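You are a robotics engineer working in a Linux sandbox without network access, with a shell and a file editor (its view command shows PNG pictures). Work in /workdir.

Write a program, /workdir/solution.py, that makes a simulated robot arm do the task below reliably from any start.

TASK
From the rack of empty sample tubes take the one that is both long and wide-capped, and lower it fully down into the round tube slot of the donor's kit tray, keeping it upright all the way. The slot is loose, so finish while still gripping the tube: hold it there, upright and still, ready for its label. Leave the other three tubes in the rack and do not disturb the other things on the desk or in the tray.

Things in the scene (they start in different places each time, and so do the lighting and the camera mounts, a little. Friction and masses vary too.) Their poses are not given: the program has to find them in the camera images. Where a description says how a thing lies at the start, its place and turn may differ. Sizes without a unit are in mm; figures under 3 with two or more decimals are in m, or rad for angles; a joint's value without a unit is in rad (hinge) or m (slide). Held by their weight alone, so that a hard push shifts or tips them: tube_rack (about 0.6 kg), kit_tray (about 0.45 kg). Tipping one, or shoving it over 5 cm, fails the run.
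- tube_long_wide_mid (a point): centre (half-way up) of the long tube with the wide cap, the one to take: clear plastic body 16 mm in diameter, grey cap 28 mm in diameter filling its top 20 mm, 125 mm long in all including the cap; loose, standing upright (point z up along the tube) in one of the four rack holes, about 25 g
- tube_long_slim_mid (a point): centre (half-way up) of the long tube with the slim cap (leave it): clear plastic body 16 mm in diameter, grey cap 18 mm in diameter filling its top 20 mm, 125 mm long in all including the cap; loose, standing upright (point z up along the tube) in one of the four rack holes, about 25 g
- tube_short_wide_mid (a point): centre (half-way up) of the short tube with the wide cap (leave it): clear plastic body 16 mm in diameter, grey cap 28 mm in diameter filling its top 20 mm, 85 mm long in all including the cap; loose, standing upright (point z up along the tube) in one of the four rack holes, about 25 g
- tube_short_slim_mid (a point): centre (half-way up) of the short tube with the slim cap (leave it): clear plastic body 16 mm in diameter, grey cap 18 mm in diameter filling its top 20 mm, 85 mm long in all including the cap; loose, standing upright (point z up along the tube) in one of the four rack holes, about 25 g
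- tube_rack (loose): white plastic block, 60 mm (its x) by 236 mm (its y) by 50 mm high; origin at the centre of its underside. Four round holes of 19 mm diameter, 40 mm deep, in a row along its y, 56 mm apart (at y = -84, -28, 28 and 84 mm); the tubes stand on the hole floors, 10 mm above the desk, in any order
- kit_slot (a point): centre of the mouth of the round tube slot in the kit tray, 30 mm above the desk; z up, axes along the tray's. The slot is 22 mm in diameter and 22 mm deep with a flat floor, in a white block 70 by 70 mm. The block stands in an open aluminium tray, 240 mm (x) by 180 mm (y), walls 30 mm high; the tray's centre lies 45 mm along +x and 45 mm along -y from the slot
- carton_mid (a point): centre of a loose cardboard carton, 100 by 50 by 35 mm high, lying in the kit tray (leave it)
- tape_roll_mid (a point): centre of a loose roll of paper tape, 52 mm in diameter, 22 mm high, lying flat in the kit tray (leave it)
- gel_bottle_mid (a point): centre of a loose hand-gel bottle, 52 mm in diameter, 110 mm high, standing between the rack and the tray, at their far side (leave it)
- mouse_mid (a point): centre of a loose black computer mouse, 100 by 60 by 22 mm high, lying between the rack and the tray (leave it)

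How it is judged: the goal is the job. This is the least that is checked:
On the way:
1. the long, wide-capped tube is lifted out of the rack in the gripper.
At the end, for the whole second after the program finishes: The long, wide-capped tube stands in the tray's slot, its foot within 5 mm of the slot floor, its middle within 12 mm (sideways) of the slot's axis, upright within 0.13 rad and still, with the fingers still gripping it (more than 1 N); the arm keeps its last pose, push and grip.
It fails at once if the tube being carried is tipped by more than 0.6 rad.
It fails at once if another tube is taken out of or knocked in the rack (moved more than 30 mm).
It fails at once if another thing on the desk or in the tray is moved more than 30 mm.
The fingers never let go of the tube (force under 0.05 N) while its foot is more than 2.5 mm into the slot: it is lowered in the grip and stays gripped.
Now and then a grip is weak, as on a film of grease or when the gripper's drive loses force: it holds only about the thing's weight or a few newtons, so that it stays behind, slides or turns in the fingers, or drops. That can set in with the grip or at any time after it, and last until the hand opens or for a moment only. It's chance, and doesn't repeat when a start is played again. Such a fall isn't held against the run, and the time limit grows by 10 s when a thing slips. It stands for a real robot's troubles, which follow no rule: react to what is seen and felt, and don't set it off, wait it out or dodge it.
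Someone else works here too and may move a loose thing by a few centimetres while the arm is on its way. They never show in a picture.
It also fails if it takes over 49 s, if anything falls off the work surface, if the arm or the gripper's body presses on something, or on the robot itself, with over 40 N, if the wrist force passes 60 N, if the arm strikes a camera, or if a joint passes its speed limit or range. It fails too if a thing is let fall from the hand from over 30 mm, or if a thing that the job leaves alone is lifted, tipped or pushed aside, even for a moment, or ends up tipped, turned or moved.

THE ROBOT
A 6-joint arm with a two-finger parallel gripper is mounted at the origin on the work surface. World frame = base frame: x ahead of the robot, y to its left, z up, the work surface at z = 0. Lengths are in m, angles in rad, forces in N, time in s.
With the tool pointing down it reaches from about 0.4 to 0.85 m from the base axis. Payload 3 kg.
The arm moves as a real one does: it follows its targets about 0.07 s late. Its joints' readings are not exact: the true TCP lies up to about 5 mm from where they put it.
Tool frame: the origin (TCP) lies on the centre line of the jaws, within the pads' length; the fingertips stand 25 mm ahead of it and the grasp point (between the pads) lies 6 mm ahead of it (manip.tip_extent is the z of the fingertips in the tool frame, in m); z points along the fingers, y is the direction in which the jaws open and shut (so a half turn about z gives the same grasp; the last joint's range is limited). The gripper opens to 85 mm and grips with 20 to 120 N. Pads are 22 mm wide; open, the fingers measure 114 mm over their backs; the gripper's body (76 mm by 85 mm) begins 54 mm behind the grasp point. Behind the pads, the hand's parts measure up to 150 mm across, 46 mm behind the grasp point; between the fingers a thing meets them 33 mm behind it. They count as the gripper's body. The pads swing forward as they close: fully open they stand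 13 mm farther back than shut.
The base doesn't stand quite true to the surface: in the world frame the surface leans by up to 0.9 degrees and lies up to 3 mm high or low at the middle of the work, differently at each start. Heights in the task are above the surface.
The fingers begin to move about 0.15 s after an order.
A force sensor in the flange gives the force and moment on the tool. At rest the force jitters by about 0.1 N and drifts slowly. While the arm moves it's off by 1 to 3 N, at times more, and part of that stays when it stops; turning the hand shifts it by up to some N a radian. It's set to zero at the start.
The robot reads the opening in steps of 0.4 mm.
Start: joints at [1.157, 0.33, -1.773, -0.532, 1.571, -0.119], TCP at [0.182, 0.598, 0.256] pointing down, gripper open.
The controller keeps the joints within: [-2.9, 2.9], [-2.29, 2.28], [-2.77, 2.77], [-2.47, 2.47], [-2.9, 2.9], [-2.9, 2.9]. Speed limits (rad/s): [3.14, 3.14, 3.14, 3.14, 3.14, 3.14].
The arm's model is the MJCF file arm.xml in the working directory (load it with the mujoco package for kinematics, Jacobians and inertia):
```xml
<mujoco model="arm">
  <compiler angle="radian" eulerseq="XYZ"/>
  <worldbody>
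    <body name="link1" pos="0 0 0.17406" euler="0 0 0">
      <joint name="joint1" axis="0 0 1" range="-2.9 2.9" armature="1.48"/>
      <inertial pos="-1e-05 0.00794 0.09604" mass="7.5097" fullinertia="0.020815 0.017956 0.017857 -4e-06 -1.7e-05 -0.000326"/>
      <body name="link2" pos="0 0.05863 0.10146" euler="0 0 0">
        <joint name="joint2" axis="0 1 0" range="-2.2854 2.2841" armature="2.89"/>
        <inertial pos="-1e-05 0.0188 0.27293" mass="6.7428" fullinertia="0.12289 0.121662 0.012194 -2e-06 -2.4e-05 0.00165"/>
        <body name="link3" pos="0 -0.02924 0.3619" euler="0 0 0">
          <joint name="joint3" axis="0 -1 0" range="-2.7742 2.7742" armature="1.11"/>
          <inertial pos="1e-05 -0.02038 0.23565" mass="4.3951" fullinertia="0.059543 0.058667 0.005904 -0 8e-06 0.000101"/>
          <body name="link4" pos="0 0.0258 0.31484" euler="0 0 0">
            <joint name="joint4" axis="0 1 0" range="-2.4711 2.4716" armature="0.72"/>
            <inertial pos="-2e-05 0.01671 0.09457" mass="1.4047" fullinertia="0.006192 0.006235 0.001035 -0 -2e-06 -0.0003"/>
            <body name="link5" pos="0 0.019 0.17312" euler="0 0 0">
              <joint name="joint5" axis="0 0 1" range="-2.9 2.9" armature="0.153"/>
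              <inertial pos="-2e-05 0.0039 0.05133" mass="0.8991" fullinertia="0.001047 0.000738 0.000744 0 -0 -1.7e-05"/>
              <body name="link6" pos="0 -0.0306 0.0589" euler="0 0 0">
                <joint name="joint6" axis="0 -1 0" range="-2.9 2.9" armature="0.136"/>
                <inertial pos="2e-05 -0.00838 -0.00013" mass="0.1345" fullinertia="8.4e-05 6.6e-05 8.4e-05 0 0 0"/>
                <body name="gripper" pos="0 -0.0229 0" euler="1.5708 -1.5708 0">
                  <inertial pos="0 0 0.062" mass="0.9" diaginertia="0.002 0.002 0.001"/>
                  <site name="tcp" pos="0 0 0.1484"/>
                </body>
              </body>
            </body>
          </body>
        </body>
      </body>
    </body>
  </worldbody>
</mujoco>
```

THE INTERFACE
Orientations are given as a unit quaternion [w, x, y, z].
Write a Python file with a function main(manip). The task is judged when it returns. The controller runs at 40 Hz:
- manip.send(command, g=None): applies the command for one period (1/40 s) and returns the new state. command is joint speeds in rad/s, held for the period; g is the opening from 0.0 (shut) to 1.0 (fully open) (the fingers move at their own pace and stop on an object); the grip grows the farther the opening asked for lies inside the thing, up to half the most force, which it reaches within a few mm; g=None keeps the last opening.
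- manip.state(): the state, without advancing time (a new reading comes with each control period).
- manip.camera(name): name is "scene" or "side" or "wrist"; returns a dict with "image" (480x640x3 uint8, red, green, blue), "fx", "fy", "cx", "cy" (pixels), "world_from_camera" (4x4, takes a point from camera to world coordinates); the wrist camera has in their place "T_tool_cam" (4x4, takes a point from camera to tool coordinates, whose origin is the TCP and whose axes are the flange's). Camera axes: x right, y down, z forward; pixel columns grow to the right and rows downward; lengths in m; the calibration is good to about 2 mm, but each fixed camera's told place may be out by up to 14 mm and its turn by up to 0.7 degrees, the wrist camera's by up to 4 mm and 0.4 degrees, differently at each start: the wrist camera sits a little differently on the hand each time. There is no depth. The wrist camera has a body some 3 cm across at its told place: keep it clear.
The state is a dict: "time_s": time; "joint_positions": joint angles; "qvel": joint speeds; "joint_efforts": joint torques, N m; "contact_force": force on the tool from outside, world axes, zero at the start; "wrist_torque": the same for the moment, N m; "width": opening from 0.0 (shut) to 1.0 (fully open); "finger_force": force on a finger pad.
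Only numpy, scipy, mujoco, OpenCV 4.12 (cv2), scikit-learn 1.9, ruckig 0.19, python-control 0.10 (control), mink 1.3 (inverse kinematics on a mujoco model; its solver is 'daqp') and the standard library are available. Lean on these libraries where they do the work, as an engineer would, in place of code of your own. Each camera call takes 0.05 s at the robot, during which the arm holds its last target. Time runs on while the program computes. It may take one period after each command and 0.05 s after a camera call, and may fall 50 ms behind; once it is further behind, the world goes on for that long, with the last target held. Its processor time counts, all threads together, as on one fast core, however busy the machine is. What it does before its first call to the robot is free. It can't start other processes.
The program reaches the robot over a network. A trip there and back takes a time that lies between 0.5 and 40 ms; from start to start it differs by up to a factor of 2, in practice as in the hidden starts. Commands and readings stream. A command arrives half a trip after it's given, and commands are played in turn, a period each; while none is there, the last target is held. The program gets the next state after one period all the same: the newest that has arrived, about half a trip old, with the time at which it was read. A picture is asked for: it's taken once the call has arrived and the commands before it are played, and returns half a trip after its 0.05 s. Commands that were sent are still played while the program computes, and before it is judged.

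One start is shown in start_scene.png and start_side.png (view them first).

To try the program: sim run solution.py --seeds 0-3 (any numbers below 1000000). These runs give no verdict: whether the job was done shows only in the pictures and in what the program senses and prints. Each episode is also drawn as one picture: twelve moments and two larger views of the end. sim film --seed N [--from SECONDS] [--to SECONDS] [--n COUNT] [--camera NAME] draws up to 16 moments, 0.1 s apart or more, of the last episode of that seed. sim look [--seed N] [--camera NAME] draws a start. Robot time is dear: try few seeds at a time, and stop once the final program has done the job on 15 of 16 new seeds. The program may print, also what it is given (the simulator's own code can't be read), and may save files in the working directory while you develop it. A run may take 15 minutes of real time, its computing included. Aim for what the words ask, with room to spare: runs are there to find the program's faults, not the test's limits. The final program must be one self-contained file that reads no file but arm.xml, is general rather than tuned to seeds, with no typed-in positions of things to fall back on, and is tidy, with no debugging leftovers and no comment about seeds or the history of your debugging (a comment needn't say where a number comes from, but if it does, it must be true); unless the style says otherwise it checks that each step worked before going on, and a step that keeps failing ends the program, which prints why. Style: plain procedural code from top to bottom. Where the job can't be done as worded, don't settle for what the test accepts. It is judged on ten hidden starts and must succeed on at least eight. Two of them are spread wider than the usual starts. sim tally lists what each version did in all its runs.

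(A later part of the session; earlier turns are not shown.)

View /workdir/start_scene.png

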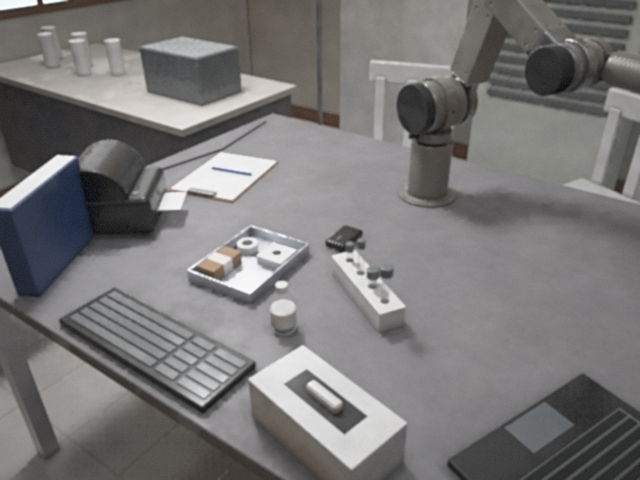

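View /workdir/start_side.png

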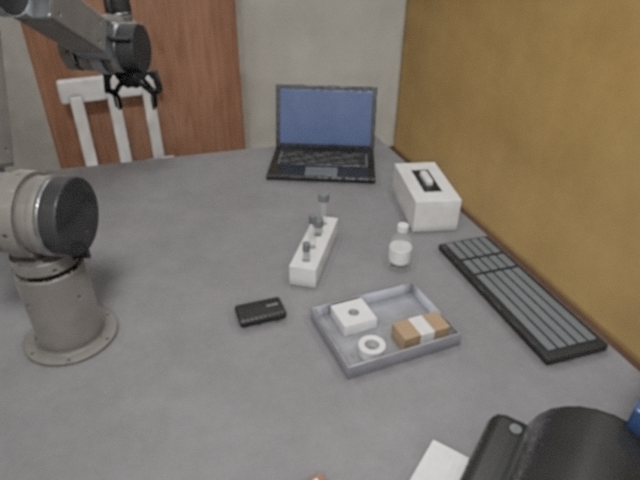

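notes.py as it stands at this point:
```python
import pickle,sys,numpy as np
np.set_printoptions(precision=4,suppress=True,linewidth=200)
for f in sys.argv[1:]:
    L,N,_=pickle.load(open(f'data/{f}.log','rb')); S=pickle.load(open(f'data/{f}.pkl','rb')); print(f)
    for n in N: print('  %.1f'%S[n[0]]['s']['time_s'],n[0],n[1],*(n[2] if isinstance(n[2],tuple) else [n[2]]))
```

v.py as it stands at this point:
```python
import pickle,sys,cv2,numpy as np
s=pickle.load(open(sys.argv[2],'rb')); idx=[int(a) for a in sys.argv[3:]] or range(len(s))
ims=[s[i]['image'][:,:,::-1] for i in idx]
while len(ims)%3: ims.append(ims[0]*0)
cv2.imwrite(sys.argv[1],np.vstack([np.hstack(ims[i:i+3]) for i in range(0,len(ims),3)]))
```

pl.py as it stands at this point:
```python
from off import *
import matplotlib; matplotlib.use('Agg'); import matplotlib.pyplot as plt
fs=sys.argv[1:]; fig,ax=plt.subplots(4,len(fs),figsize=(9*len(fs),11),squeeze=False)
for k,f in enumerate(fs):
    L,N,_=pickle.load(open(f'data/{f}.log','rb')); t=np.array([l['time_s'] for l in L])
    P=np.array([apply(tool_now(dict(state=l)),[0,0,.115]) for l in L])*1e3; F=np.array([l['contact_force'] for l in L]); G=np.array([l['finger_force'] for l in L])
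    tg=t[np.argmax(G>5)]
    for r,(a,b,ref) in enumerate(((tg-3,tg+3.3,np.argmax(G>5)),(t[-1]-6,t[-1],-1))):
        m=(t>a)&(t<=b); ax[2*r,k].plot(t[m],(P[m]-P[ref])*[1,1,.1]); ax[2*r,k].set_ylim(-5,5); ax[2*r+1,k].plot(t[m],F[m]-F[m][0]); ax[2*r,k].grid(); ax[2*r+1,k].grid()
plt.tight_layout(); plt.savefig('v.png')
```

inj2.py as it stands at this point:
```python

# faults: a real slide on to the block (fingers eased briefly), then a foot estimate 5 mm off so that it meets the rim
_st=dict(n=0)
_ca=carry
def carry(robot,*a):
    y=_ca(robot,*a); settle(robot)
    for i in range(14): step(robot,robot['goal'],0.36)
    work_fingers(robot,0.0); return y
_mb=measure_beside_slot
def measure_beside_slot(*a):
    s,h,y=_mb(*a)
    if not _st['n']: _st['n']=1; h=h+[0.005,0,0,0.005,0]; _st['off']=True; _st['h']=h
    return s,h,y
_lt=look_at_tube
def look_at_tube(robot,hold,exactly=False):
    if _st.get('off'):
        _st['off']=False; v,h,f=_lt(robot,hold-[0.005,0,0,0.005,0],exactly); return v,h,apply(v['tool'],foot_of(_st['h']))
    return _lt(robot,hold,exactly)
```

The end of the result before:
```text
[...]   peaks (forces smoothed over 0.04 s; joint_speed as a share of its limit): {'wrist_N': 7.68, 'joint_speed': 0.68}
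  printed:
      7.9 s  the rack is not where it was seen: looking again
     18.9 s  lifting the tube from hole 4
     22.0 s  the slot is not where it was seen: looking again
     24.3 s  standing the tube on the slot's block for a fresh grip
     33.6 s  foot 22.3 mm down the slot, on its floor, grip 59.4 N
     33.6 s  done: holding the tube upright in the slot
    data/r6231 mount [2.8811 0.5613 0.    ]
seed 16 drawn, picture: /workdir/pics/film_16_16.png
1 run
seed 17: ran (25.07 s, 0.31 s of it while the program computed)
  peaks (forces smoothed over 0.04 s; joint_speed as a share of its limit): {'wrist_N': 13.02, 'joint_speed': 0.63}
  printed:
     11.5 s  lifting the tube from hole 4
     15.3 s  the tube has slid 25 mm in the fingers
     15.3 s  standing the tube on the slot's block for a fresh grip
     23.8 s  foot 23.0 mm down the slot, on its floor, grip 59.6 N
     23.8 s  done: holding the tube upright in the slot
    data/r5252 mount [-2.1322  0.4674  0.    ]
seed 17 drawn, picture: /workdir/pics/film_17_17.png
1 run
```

```bash
cd /workdir; python notes.py r6231 r5252; python v.py v2.png data/r5252.pkl -7 -6 -5 -4 -3 -2 -1; python pl.py r6231 r5252
```

View /workdir/v2.png

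View /workdir/v.png

```text
r6231
  1.8 0 search_block 0.65 [ 0.6679 -0.1708  0.0531  0.0561]
  1.8 0 search_block 0.8 [0.5597 0.3032 0.0306 0.1996]
  3.4 1 search_block 0.65 [ 0.6722 -0.1672  0.0532  0.0563]
  4.5 2 track_block 0.69 [ 0.6727 -0.1664  0.0539  0.0535 -0.001   0.0008  0.0003]
  4.5 2 wanted_hole 3 [0.21 0.22 0.24 0.66]
  5.3 3 track_block 0.62 [ 0.6717 -0.1671  0.0544  0.0545 -0.0001 -0.0026  0.0003]
  6.9 4 track_block 0.65 [ 0.675  -0.1646  0.053   0.0556 -0.0003  0.0006  0.0004]
  7.9 5 track_block None
  10.2 6 search_block 0.65 [ 0.6746 -0.1676  0.0525  0.0552]
  11.3 7 track_block 0.68 [ 0.6754 -0.1669  0.0538  0.0539 -0.0011  0.002   0.0004]
  11.3 7 wanted_hole 3 [0.2  0.23 0.25 0.65]
  12.2 8 track_block 0.61 [ 0.6745 -0.1677  0.0546  0.0542 -0.     -0.0017  0.0002]
  13.8 9 track_block 0.65 [ 0.6745 -0.1673  0.0533  0.0556 -0.0001  0.0004  0.0005]
  14.6 10 track_block 0.67 [ 0.6747 -0.1681  0.0533  0.0552 -0.001   0.0006  0.0003]
  17.2 11 track_block 0.69 [ 0.6753 -0.168   0.0536  0.0559 -0.0003  0.      0.0004]
  17.9 12 fit_tube 0.72 [-0.2626 -0.4577  0.3425 -0.2626 -0.4577]
  18.9 13 fit_tube 0.77 [-0.2626 -0.4577  0.1034 -0.2626 -0.4577]
  22.0 14 fit_tube 0.75 [-0.2626 -0.4578  0.3392 -0.2626 -0.4578]
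  22.0 14 track_block None
  23.1 15 fit_tube 0.7 [-0.2626 -0.4578  0.3456 -0.2626 -0.4578]
  23.1 15 search_block 0.78 [0.5633 0.304  0.0312 0.2009]
  24.3 16 fit_tube 0.72 [-0.2626 -0.4578  0.3022 -0.2626 -0.4578]
  24.3 16 track_block 0.74 [ 0.5631  0.3038  0.0312  0.2054 -0.0004 -0.0005  0.0001]
  24.3 16 fit_tube 0.58 [-0.2626 -0.4578  0.3022 -0.8991  0.2547]
  25.9 17 fit_tube 0.72 [-0.2626 -0.4578  0.2705 -0.8991  0.2547]
  28.6 18 fit_tube 0.72 [ 1.3828 -1.1185  0.3928  1.3828 -1.1185]
  29.4 19 fit_tube 0.72 [ 1.3828 -1.1185  0.187   1.3828 -1.1185]
  29.4 19 track_block 0.75 [ 0.5633  0.3039  0.0314  0.2063 -0.     -0.0005  0.0001]
  29.4 19 fit_tube 0.6 [ 1.3828 -1.1185  0.187  -0.338   0.1189]
  30.9 20 fit_tube 0.75 [ 1.3828 -1.1185  0.2447 -0.338   0.1189]
  30.9 20 track_block 0.74 [ 0.5633  0.3041  0.0313  0.1994  0.0007 -0.0003  0.0002]
  33.6 21 fit_tube 0.74 [ 1.3828 -1.1185  0.1875 -0.338   0.1189]
r5252
  1.8 0 search_block 0.68 [0.502  0.1469 0.0531 3.1223]
  1.8 0 search_block 0.76 [ 0.4785 -0.1176  0.0285  0.0582]
  3.1 1 search_block 0.61 [0.5028 0.147  0.0523 3.1222]
  4.3 2 track_block 0.67 [0.5029 0.1481 0.0528 3.1233 0.0003 0.0003 0.0003]
  4.3 2 wanted_hole 3 [0.2  0.32 0.19 0.65]
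  5.2 3 track_block 0.62 [ 0.504   0.1488  0.0533  3.1227  0.0017 -0.0032  0.0003]
  6.7 4 track_block 0.65 [ 0.5014  0.1504  0.0526  3.121   0.0019 -0.0007  0.0003]
  7.5 5 track_block 0.67 [ 0.5017  0.1484  0.0528  3.121   0.0021 -0.0007  0.0003]
  9.9 6 track_block 0.72 [ 0.5021  0.1482  0.0533  3.1212  0.0037 -0.0005  0.0004]
  10.6 7 fit_tube 0.76 [-0.8999 -0.6334  0.3317 -0.8999 -0.6334]
  11.5 8 fit_tube 0.76 [-0.8998 -0.6334  0.4011 -0.8998 -0.6334]
  15.3 9 fit_tube 0.74 [-0.8998 -0.6334 25.877  -0.8998 -0.6334]
  15.3 9 track_block 0.77 [ 0.4806 -0.1133  0.0298  0.055   0.0006 -0.0013  0.0001]
  16.2 10 fit_tube 0.75 [-0.8998 -0.6334 25.7812 -0.8998 -0.6334]
  18.6 11 fit_tube 0.71 [-0.5197 -1.2384  0.5628 -0.5197 -1.2384]
  19.4 12 fit_tube 0.74 [-0.5197 -1.2384 -0.6803 -0.5197 -1.2384]
  19.4 12 track_block 0.77 [ 0.4809 -0.1132  0.0302  0.0548 -0.0003 -0.0012  0.0001]
  19.4 12 fit_tube 0.64 [-0.5197 -1.2384 -0.6803 -0.3905 -0.3194]
  21.1 13 fit_tube 0.73 [-0.5197 -1.2384 -0.6469 -0.3905 -0.3194]
  21.1 13 track_block 0.76 [ 0.4809 -0.1132  0.0301  0.0551 -0.0007 -0.0018  0.0001]
  23.8 14 fit_tube 0.75 [-0.5196 -1.2384 -0.7481 -0.3905 -0.3194]
```

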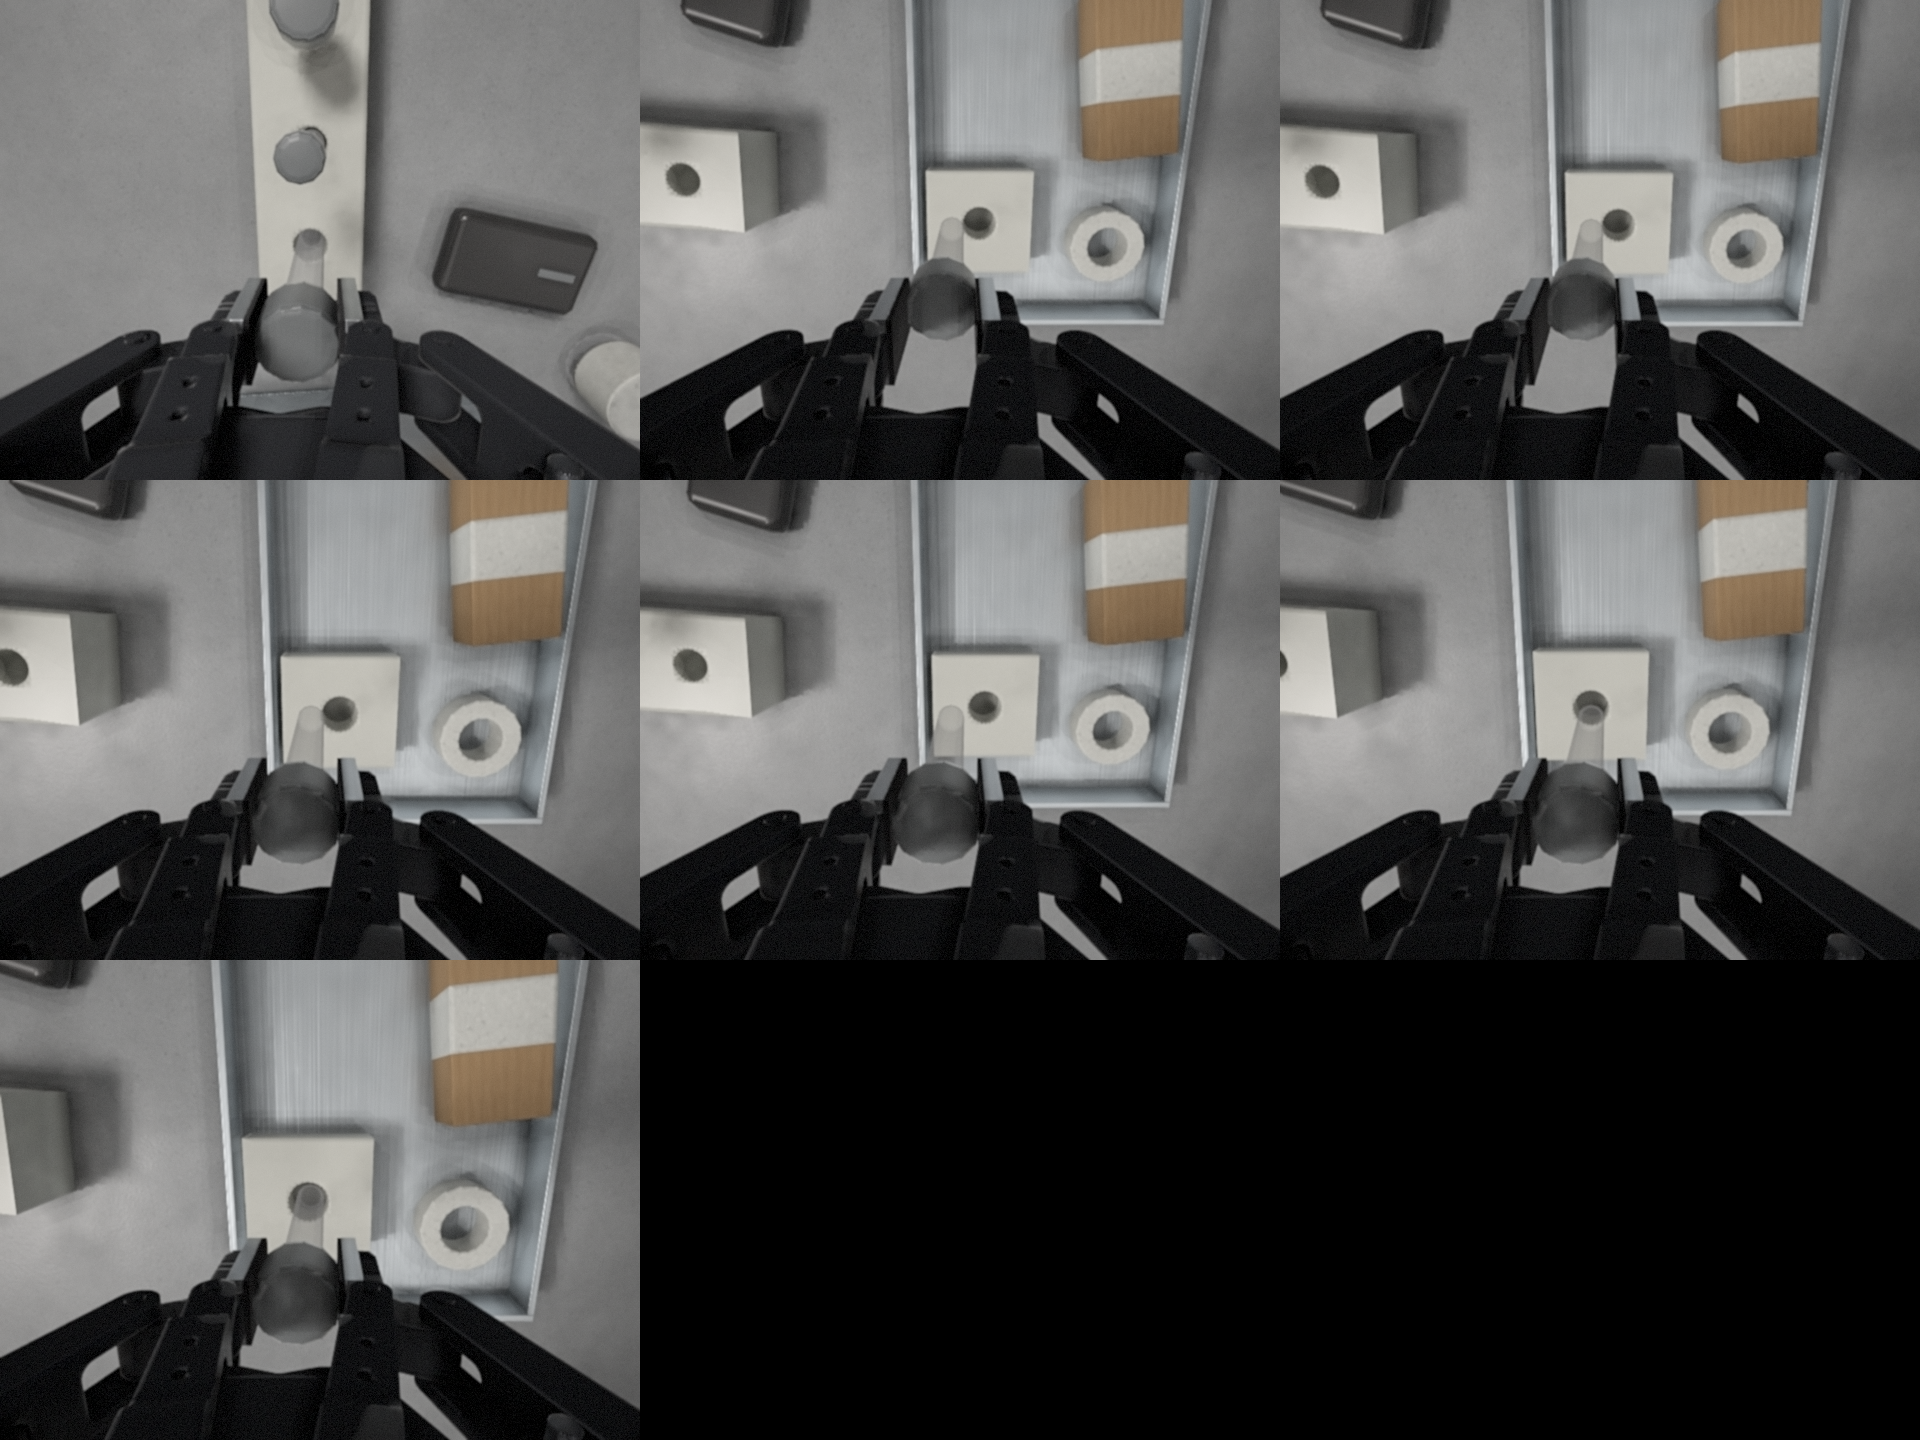

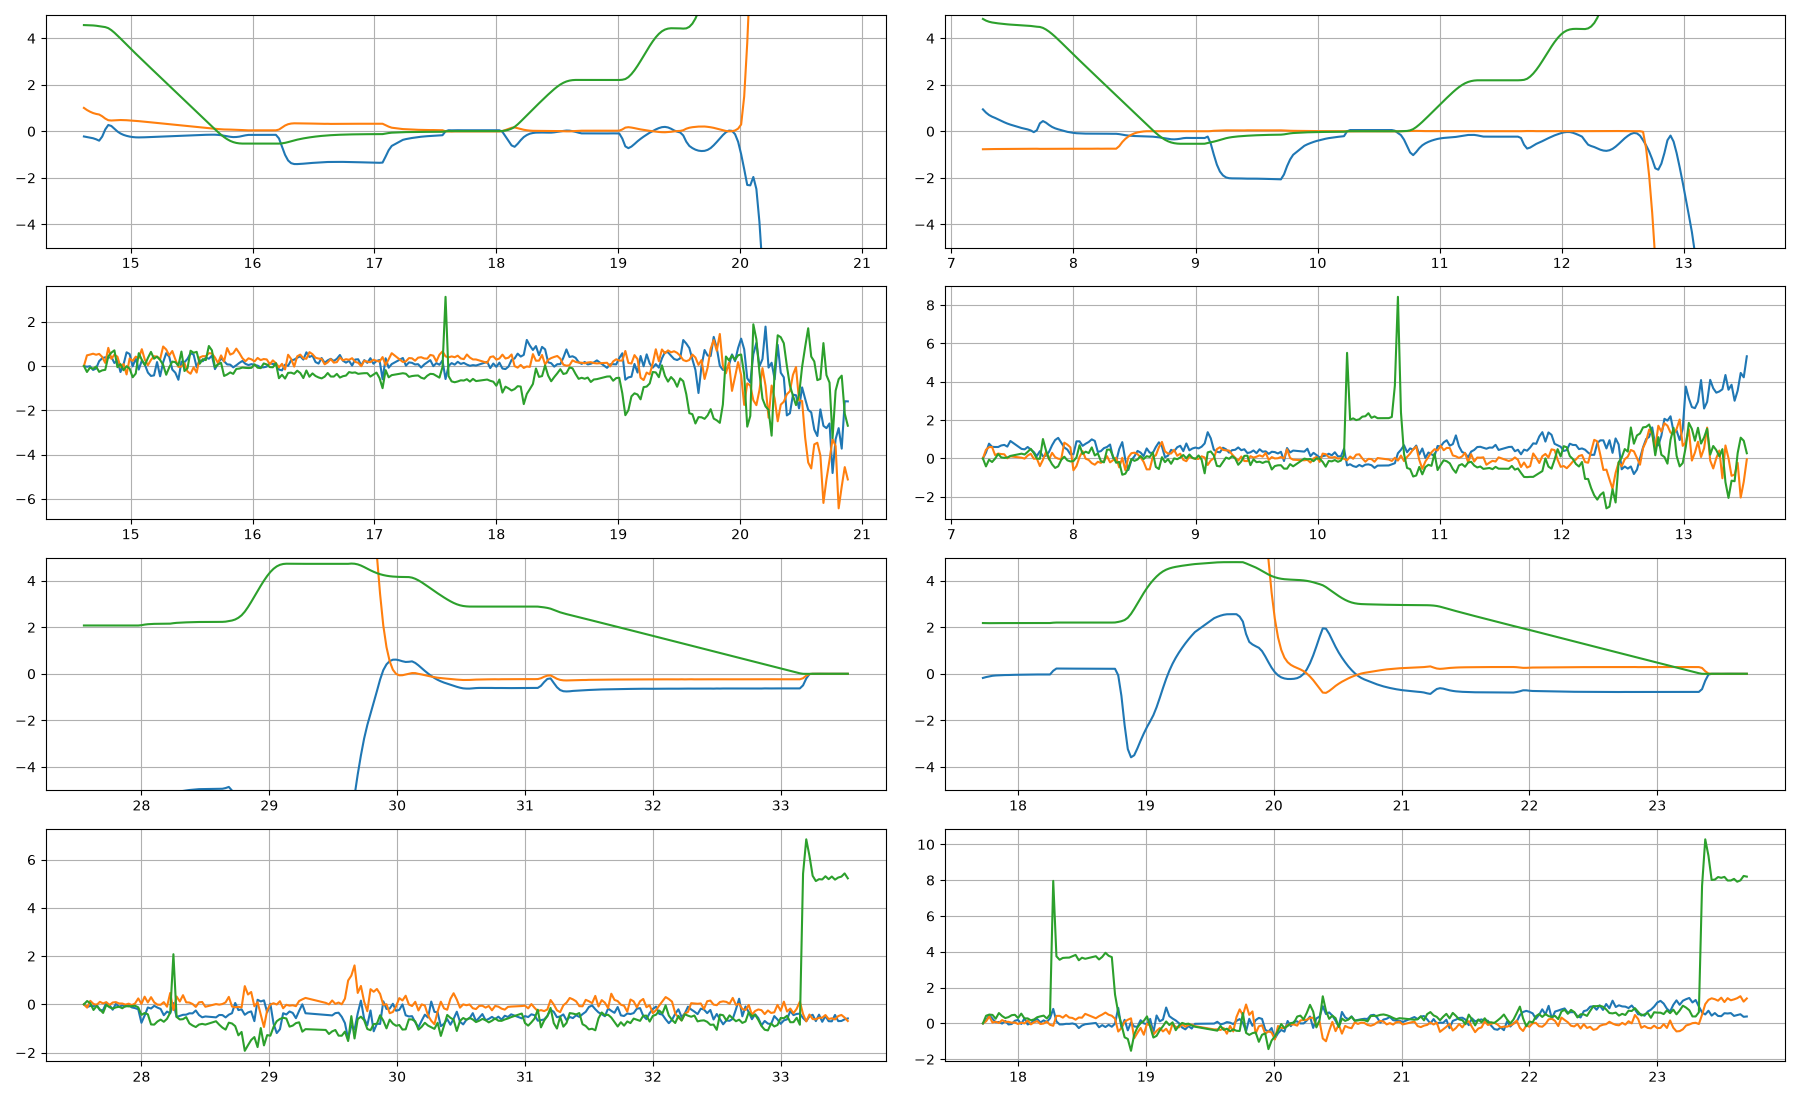

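```bash
cd /workdir; sed -e 's/0\.005,0,0,0\.005/0.009,0,0,0.009/g' -e '/^_ca=carry/,/work_fingers/d' inj2.py > inj3.py; cat solution.py wrap.py inj3.py > dev.py; sim run dev.py --seeds 18; sed -n '/^# -* the job/,$p' solution.py; awk 'length>120' solution.py
```

```text
seed 18: ran (26.4 s, 0.47 s of it while the program computed)
  peaks (forces smoothed over 0.04 s; joint_speed as a share of its limit): {'wrist_N': 7.78, 'joint_speed': 0.69}
  printed:
     13.1 s  lifting the tube from hole 3
     18.8 s  foot -0.9 mm down the slot, not on its floor, grip 59.5 N
     25.1 s  foot 21.5 mm down the slot, on its floor, grip 59.6 N
     25.1 s  done: holding the tube upright in the slot
    data/r1128 mount [ 2.8996 -0.3636  0.    ]
seed 18 drawn, picture: /workdir/pics/film_18_18.png
1 run
# ---------------------------------------------------------------- the job

def survey(robot):
    """Rough places of the rack and the slot."""
    best = [(0.0, None), (0.0, None)]
    for point in SURVEY_POINTS:
        move(robot, tool_down(point, 0.0), FREE)
        view = look(robot)
        for i, block in enumerate((RACK, SLOT)):
            best[i] = max(best[i], search_block(view, block, block["top"]), key=lambda match: match[0])
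        if min(score for score, _ in best) > 0.58:
            break
    if min(score for score, _ in best) < 0.5:
        raise RuntimeError("the rack or the tray's slot is not to be seen")
    return best[0][1], best[1][1]


def choose_hole(robot, rack):
    """The rack's place and the hole with the wanted tube. From straight above the caps stand out against
    the white rack; from a slant their heights show."""
    for _ in range(TRIES):
        yaw = nearest_angle(rack[3], np.pi, bearing(rack))
        move(robot, tool_down(rack[:3] + 0.25 * UP - 0.05 * spokes([yaw])[0], yaw), FREE, opening=1.0)
        view = look(robot)
        score, found = search_block(view, RACK, rack[2])
        if score < 0.5:
            continue
        centred, rack = np.linalg.norm(found[:2] - rack[:2]) < 0.03, found
        if not centred:
            continue
        scores = cap_scores(view, rack)
        move(robot, tool_down(rack[:3] + 0.155 * UP, yaw), FREE)
        view = look(robot)
        found = track_block(view, RACK, rack, 0.004, 0.002)
        index = None if found is None else wanted_hole((scores + cap_scores(view, found)) / 2)
        if index is not None:
            return found, index
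    raise RuntimeError("the long, wide-capped tube can't be made out in the rack")


def centre_over_hole(robot, rack, index):
    """See the hole before and after a quarter turn of the hand: the difference is the error of the camera's
    mount. Returns the rack's place (None if it has moved) and the yaw that opens the jaws across the row."""
    hole = hole_of(rack, index)
    yaws = [nearest_angle(rack[3], np.pi, bearing(rack)), nearest_angle(rack[3] + np.pi / 2, np.pi, bearing(hole))]
    views, holes = [], []
    for yaw in yaws:
        move(robot, tool_down(hole + 0.145 * UP, yaw), FREE)
        views.append(look(robot))
        rack = track_hole(views[-1], rack, index, 0.01, 0.001)
        if rack is None:
            return None, yaws[1]
        holes.append(along_sight(views[-1], hole_of(rack, index), hole[2]))
    turns = [view["tool"][:2, :2] for view in views]
    error = np.r_[np.linalg.solve(turns[0] - turns[1], (holes[1] - holes[0])[:2]), 0]
    if np.linalg.norm(robot["mount_error"] + error) > 0.008:
        return None, yaws[1]
    robot["mount_error"] += error
    rack[:3] += holes[1] + views[1]["tool"][:3, :3] @ error - hole_of(rack, index)
    return rack, yaws[1]


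def reach_for_cap(robot, rack, index, yaw):
    """Put the open fingers round the cap: the rack's place, or None if it is no longer where it was seen."""
    def grasp():
        return tool_down(hole_of(rack, index) + (CAP_TO_FOOT - RACK_DEPTH) * UP, yaw)

    move(robot, raised(grasp(), 0.045), NEAR, opening=APPROACH_OPENING)
    rack = track_hole(look(robot), rack, index, 0.004, 0.0005)
    if rack is None or not move(robot, raised(grasp(), -0.005), LIFT, stop_force=6.0):
        return None
    move(robot, grasp(), LIFT)  # coming up from below takes up the joints' friction for the lift
    rack = track_hole(look(robot, exactly=True), rack, index, 0.004, 0.0005)
    if rack is None or np.linalg.norm((grasp() - tool_now(robot))[:2, 3]) > 0.0025:
        return None
    return rack


def grip(robot, foot_height):
    """Close on the cap of the tube that stands at foot_height: the hold, or None if the grip is not sound."""
    work_fingers(robot, 0.0)
    if not cap_in_fingers(robot) or robot["state"]["finger_force"] < FIRM_GRIP:
        return None
    view = look(robot)
    return measure_cap(view, np.array([0, 0, view["tool"][2, 3] - foot_height - CAP_TO_FOOT, 0, 0]), True)


def start_lift(robot, floor_height):
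    """Grip, and test the grip by a lift that leaves the foot in its hole: the hold, or None."""
    grasp = robot["goal"]
    for _ in range(2):
        hold = grip(robot, floor_height)
        if hold is not None:
            move(robot, raised(grasp, 0.022), LIFT)
            lifted = measure_cap(look(robot), hold)
            if lifted is not None and lifted[2] - hold[2] < 0.003 and robot["state"]["finger_force"] > FIRM_GRIP:
                return lifted
            lower_to_touch(robot, 0.022, CREEP)
        report(robot, "the grip is not sound: opening the hand")
        work_fingers(robot, 1.0)
        move(robot, raised(grasp, -0.005), LIFT, opening=APPROACH_OPENING)
        move(robot, grasp, LIFT)
        settle(robot, exactly=True)
    return None


def beside_slot(slot, hold, yaw, side=1):
    """The tool pose that hangs the foot over the white band beside the slot."""
    across = spokes([yaw + side * np.pi / 2])[0]
    return tool_for_foot(hold, slot[:3] + BESIDE_SLOT * across + HOVER * UP, yaw)


def carry(robot, slot, hold, yaw):
    """Draw the tube straight up out of its hole and bring it beside the slot. Returns the hand's new yaw."""
    yaw = nearest_angle(slot[3], np.pi / 2, (yaw + bearing(slot)) / 2)
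    move(robot, raised(robot["goal"], 0.022), NEAR)
    start, end = robot["goal"], beside_slot(slot, hold, yaw)
    corners = [raised(pose, CARRY_HEIGHT - apply(pose, foot_of(hold))[2]) for pose in (start, end)]
    move_through(robot, corners + [end], FREE, stop_force=12.0)
    return yaw


def fetch_tube(robot, rack, slot):
    """Take the wanted tube from the rack and bring it beside the slot: (slot, hold, yaw)."""
    for _ in range(TRIES):
        rack, index = choose_hole(robot, rack)
        placed, yaw = centre_over_hole(robot, rack, index)
        if placed is not None:
            placed = reach_for_cap(robot, placed, index, yaw)
        if placed is None:
            report(robot, "the rack is not where it was seen: looking again")
        else:
            hold = start_lift(robot, hole_of(placed, index)[2] - RACK_DEPTH)
            if hold is not None:
                report(robot, f"lifting the tube from hole {index + 1}")
                corrected = slot.copy()  # the survey saw it before the mount's error was known
                corrected[:3] += apply(tool_down(np.zeros(3), 0.0), robot["mount_error"])
                yaw = carry(robot, corrected, hold, yaw)
                if cap_in_fingers(robot):
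                    return corrected, hold, yaw
                report(robot, "the tube slipped out of the fingers: looking for it in the rack")
        move(robot, raised(robot["goal"], 0.22 - robot["goal"][2, 3]), NEAR, opening=APPROACH_OPENING)
    raise RuntimeError("the tube could not be taken from the rack")


def look_at_tube(robot, hold, exactly=False):
    """Take a picture and see how far the cap has slid: (view, hold, where the foot is)."""
    view = look(robot, exactly)
    seen = measure_cap(view, hold) if cap_in_fingers(robot) else None
    if seen is None:
        raise RuntimeError("the tube is no longer in the fingers")
    if abs(seen[2] - hold[2]) > 0.002:
        report(robot, f"the tube has slid {1000 * (seen[2] - hold[2]):.0f} mm in the fingers")
    return view, seen, apply(view["tool"], foot_of(seen))


def regrip_on_block(robot, hold, gap, yaw):
    """Stand the tube on the flat top of the slot's block, gap below its foot, and take a fresh grip."""
    report(robot, "standing the tube on the slot's block for a fresh grip")
    lower_to_touch(robot, gap + 0.005, (0.025, 0.3))
    _, _, foot = look_at_tube(robot, hold)
    for _ in range(2):
        work_fingers(robot, 1.0)
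        move(robot, tool_down(foot + CAP_TO_FOOT * UP, yaw), LIFT, opening=APPROACH_OPENING)
        settle(robot, exactly=True)
        hold = grip(robot, foot[2])
        if hold is not None:
            return hold
    raise RuntimeError("the tube could not be gripped again")


def measure_beside_slot(robot, slot, hold, yaw, height_spread):
    """See the foot and the slot in one picture, so that the camera's errors cancel, and make sure
    of the grip: (slot, hold, yaw)."""
    for attempt in range(1, 2 * TRIES + 1):
        view, hold, foot = look_at_tube(robot, hold)
        found = track_block(view, SLOT, slot, 0.009, height_spread)
        if found is None:
            report(robot, "the slot is not where it was seen: looking again")
            move(robot, raised(robot["goal"], 0.07), NEAR)
            view, hold, _ = look_at_tube(robot, hold)
            score, slot = search_block(view, SLOT, slot[2])
            if score < 0.5:
                raise RuntimeError("the tray's slot is no longer to be seen")
        else:
            slot = found
            off_band = abs(np.linalg.norm((foot - slot[:3])[:2]) - BESIDE_SLOT)
            seen = measure_foot(view, hold) if off_band < 0.003 else None
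            upright = seen is not None and np.linalg.norm(seen[3:] - hold[3:]) < 0.004
            hold = hold if seen is None else seen
            if robot["state"]["finger_force"] > WEAK_GRIP and hold[2] < MOST_SLIDE:
                if upright:
                    return slot, hold, yaw
            elif off_band < 0.006 and (seen is None or upright):
                hold = regrip_on_block(robot, hold, foot[2] - slot[2], yaw)
        yaw = nearest_angle(slot[3], np.pi / 2, yaw)
        move(robot, beside_slot(slot, hold, yaw, 1 if attempt < TRIES else -1), NEAR, stop_force=10.0)
    raise RuntimeError("the tube's foot and the slot could not be measured")


def draw_out_of_slot(robot, slot, hold):
    """Lift the foot clear. The hand must not open in the slot, so a tube that stays behind ends the job."""
    move(robot, raised(robot["goal"], 0.008), LIFT)
    _, seen, foot = look_at_tube(robot, hold)
    if seen[2] - hold[2] > 0.004 and foot[2] < slot[2] - 0.002:
        lower_to_touch(robot, 0.008, CREEP)
        raise RuntimeError("the grip has failed with the tube in the slot")
    move(robot, raised(robot["goal"], slot[2] + 0.015 - foot[2]), LIFT)
    return seen


def put_in_slot(robot, slot, hold, yaw):
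    """Line the foot up with the slot and lower it until it is felt on the floor."""
    height_spread = 0.003
    for _ in range(TRIES):
        slot, hold, yaw = measure_beside_slot(robot, slot, hold, yaw, height_spread)
        move(robot, tool_for_foot(hold, slot[:3] + 0.016 * UP, yaw), NEAR)
        lower_to_touch(robot, 0.010, (0.03, 0.3))  # also takes up the joints' friction
        view, hold, foot = look_at_tube(robot, hold, exactly=True)
        found = track_block(view, SLOT, slot, 0.002, 0.0002)
        lined_up = found is not None and np.linalg.norm((found[:3] - foot)[:2]) < 0.002
        slid_in = foot[2] < slot[2] - 0.005
        if slid_in or (lined_up and robot["state"]["finger_force"] > WEAK_GRIP):
            touched = lower_to_touch(robot, foot[2] - slot[2] + SLOT_DEPTH + 0.007, CREEP)
            tube_at_start = hold[2]
            view, hold, foot = look_at_tube(robot, hold)
            gave_way = abs(hold[2] - tube_at_start) > 0.001  # a weak grip slides before a touch is felt
            depth, force = slot[2] - foot[2], robot["state"]["finger_force"]
            on_floor = depth > SLOT_DEPTH - 0.007 and (touched or gave_way)
            report(robot, f"foot {1000 * depth:.1f} mm down the slot, {'on' if on_floor else 'not on'} its floor, "
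                          f"grip {force:.1f} N")
            if on_floor and force > LEAST_GRIP:
                return
            if abs(depth) < 0.007 and track_block(view, SLOT, slot, 0.002, 0.0002) is not None:
                slot[:3], height_spread = along_sight(view, slot[:3], foot[2]), 0.0002  # the rim, by touch
        else:
            report(robot, "not lined up, or the grip is weak: measuring again")
        hold = draw_out_of_slot(robot, slot, hold)
        move(robot, beside_slot(slot, hold, yaw), NEAR)
    raise RuntimeError("the tube would not go down into the slot")


def main(manip):
    robot = connect(manip)
    try:
        rack, slot = survey(robot)
        slot, hold, yaw = fetch_tube(robot, rack, slot)
        put_in_slot(robot, slot, hold, yaw)
        report(robot, "done: holding the tube upright in the slot")
    except RuntimeError as problem:
        report(robot, f"stopped: {problem}")
```

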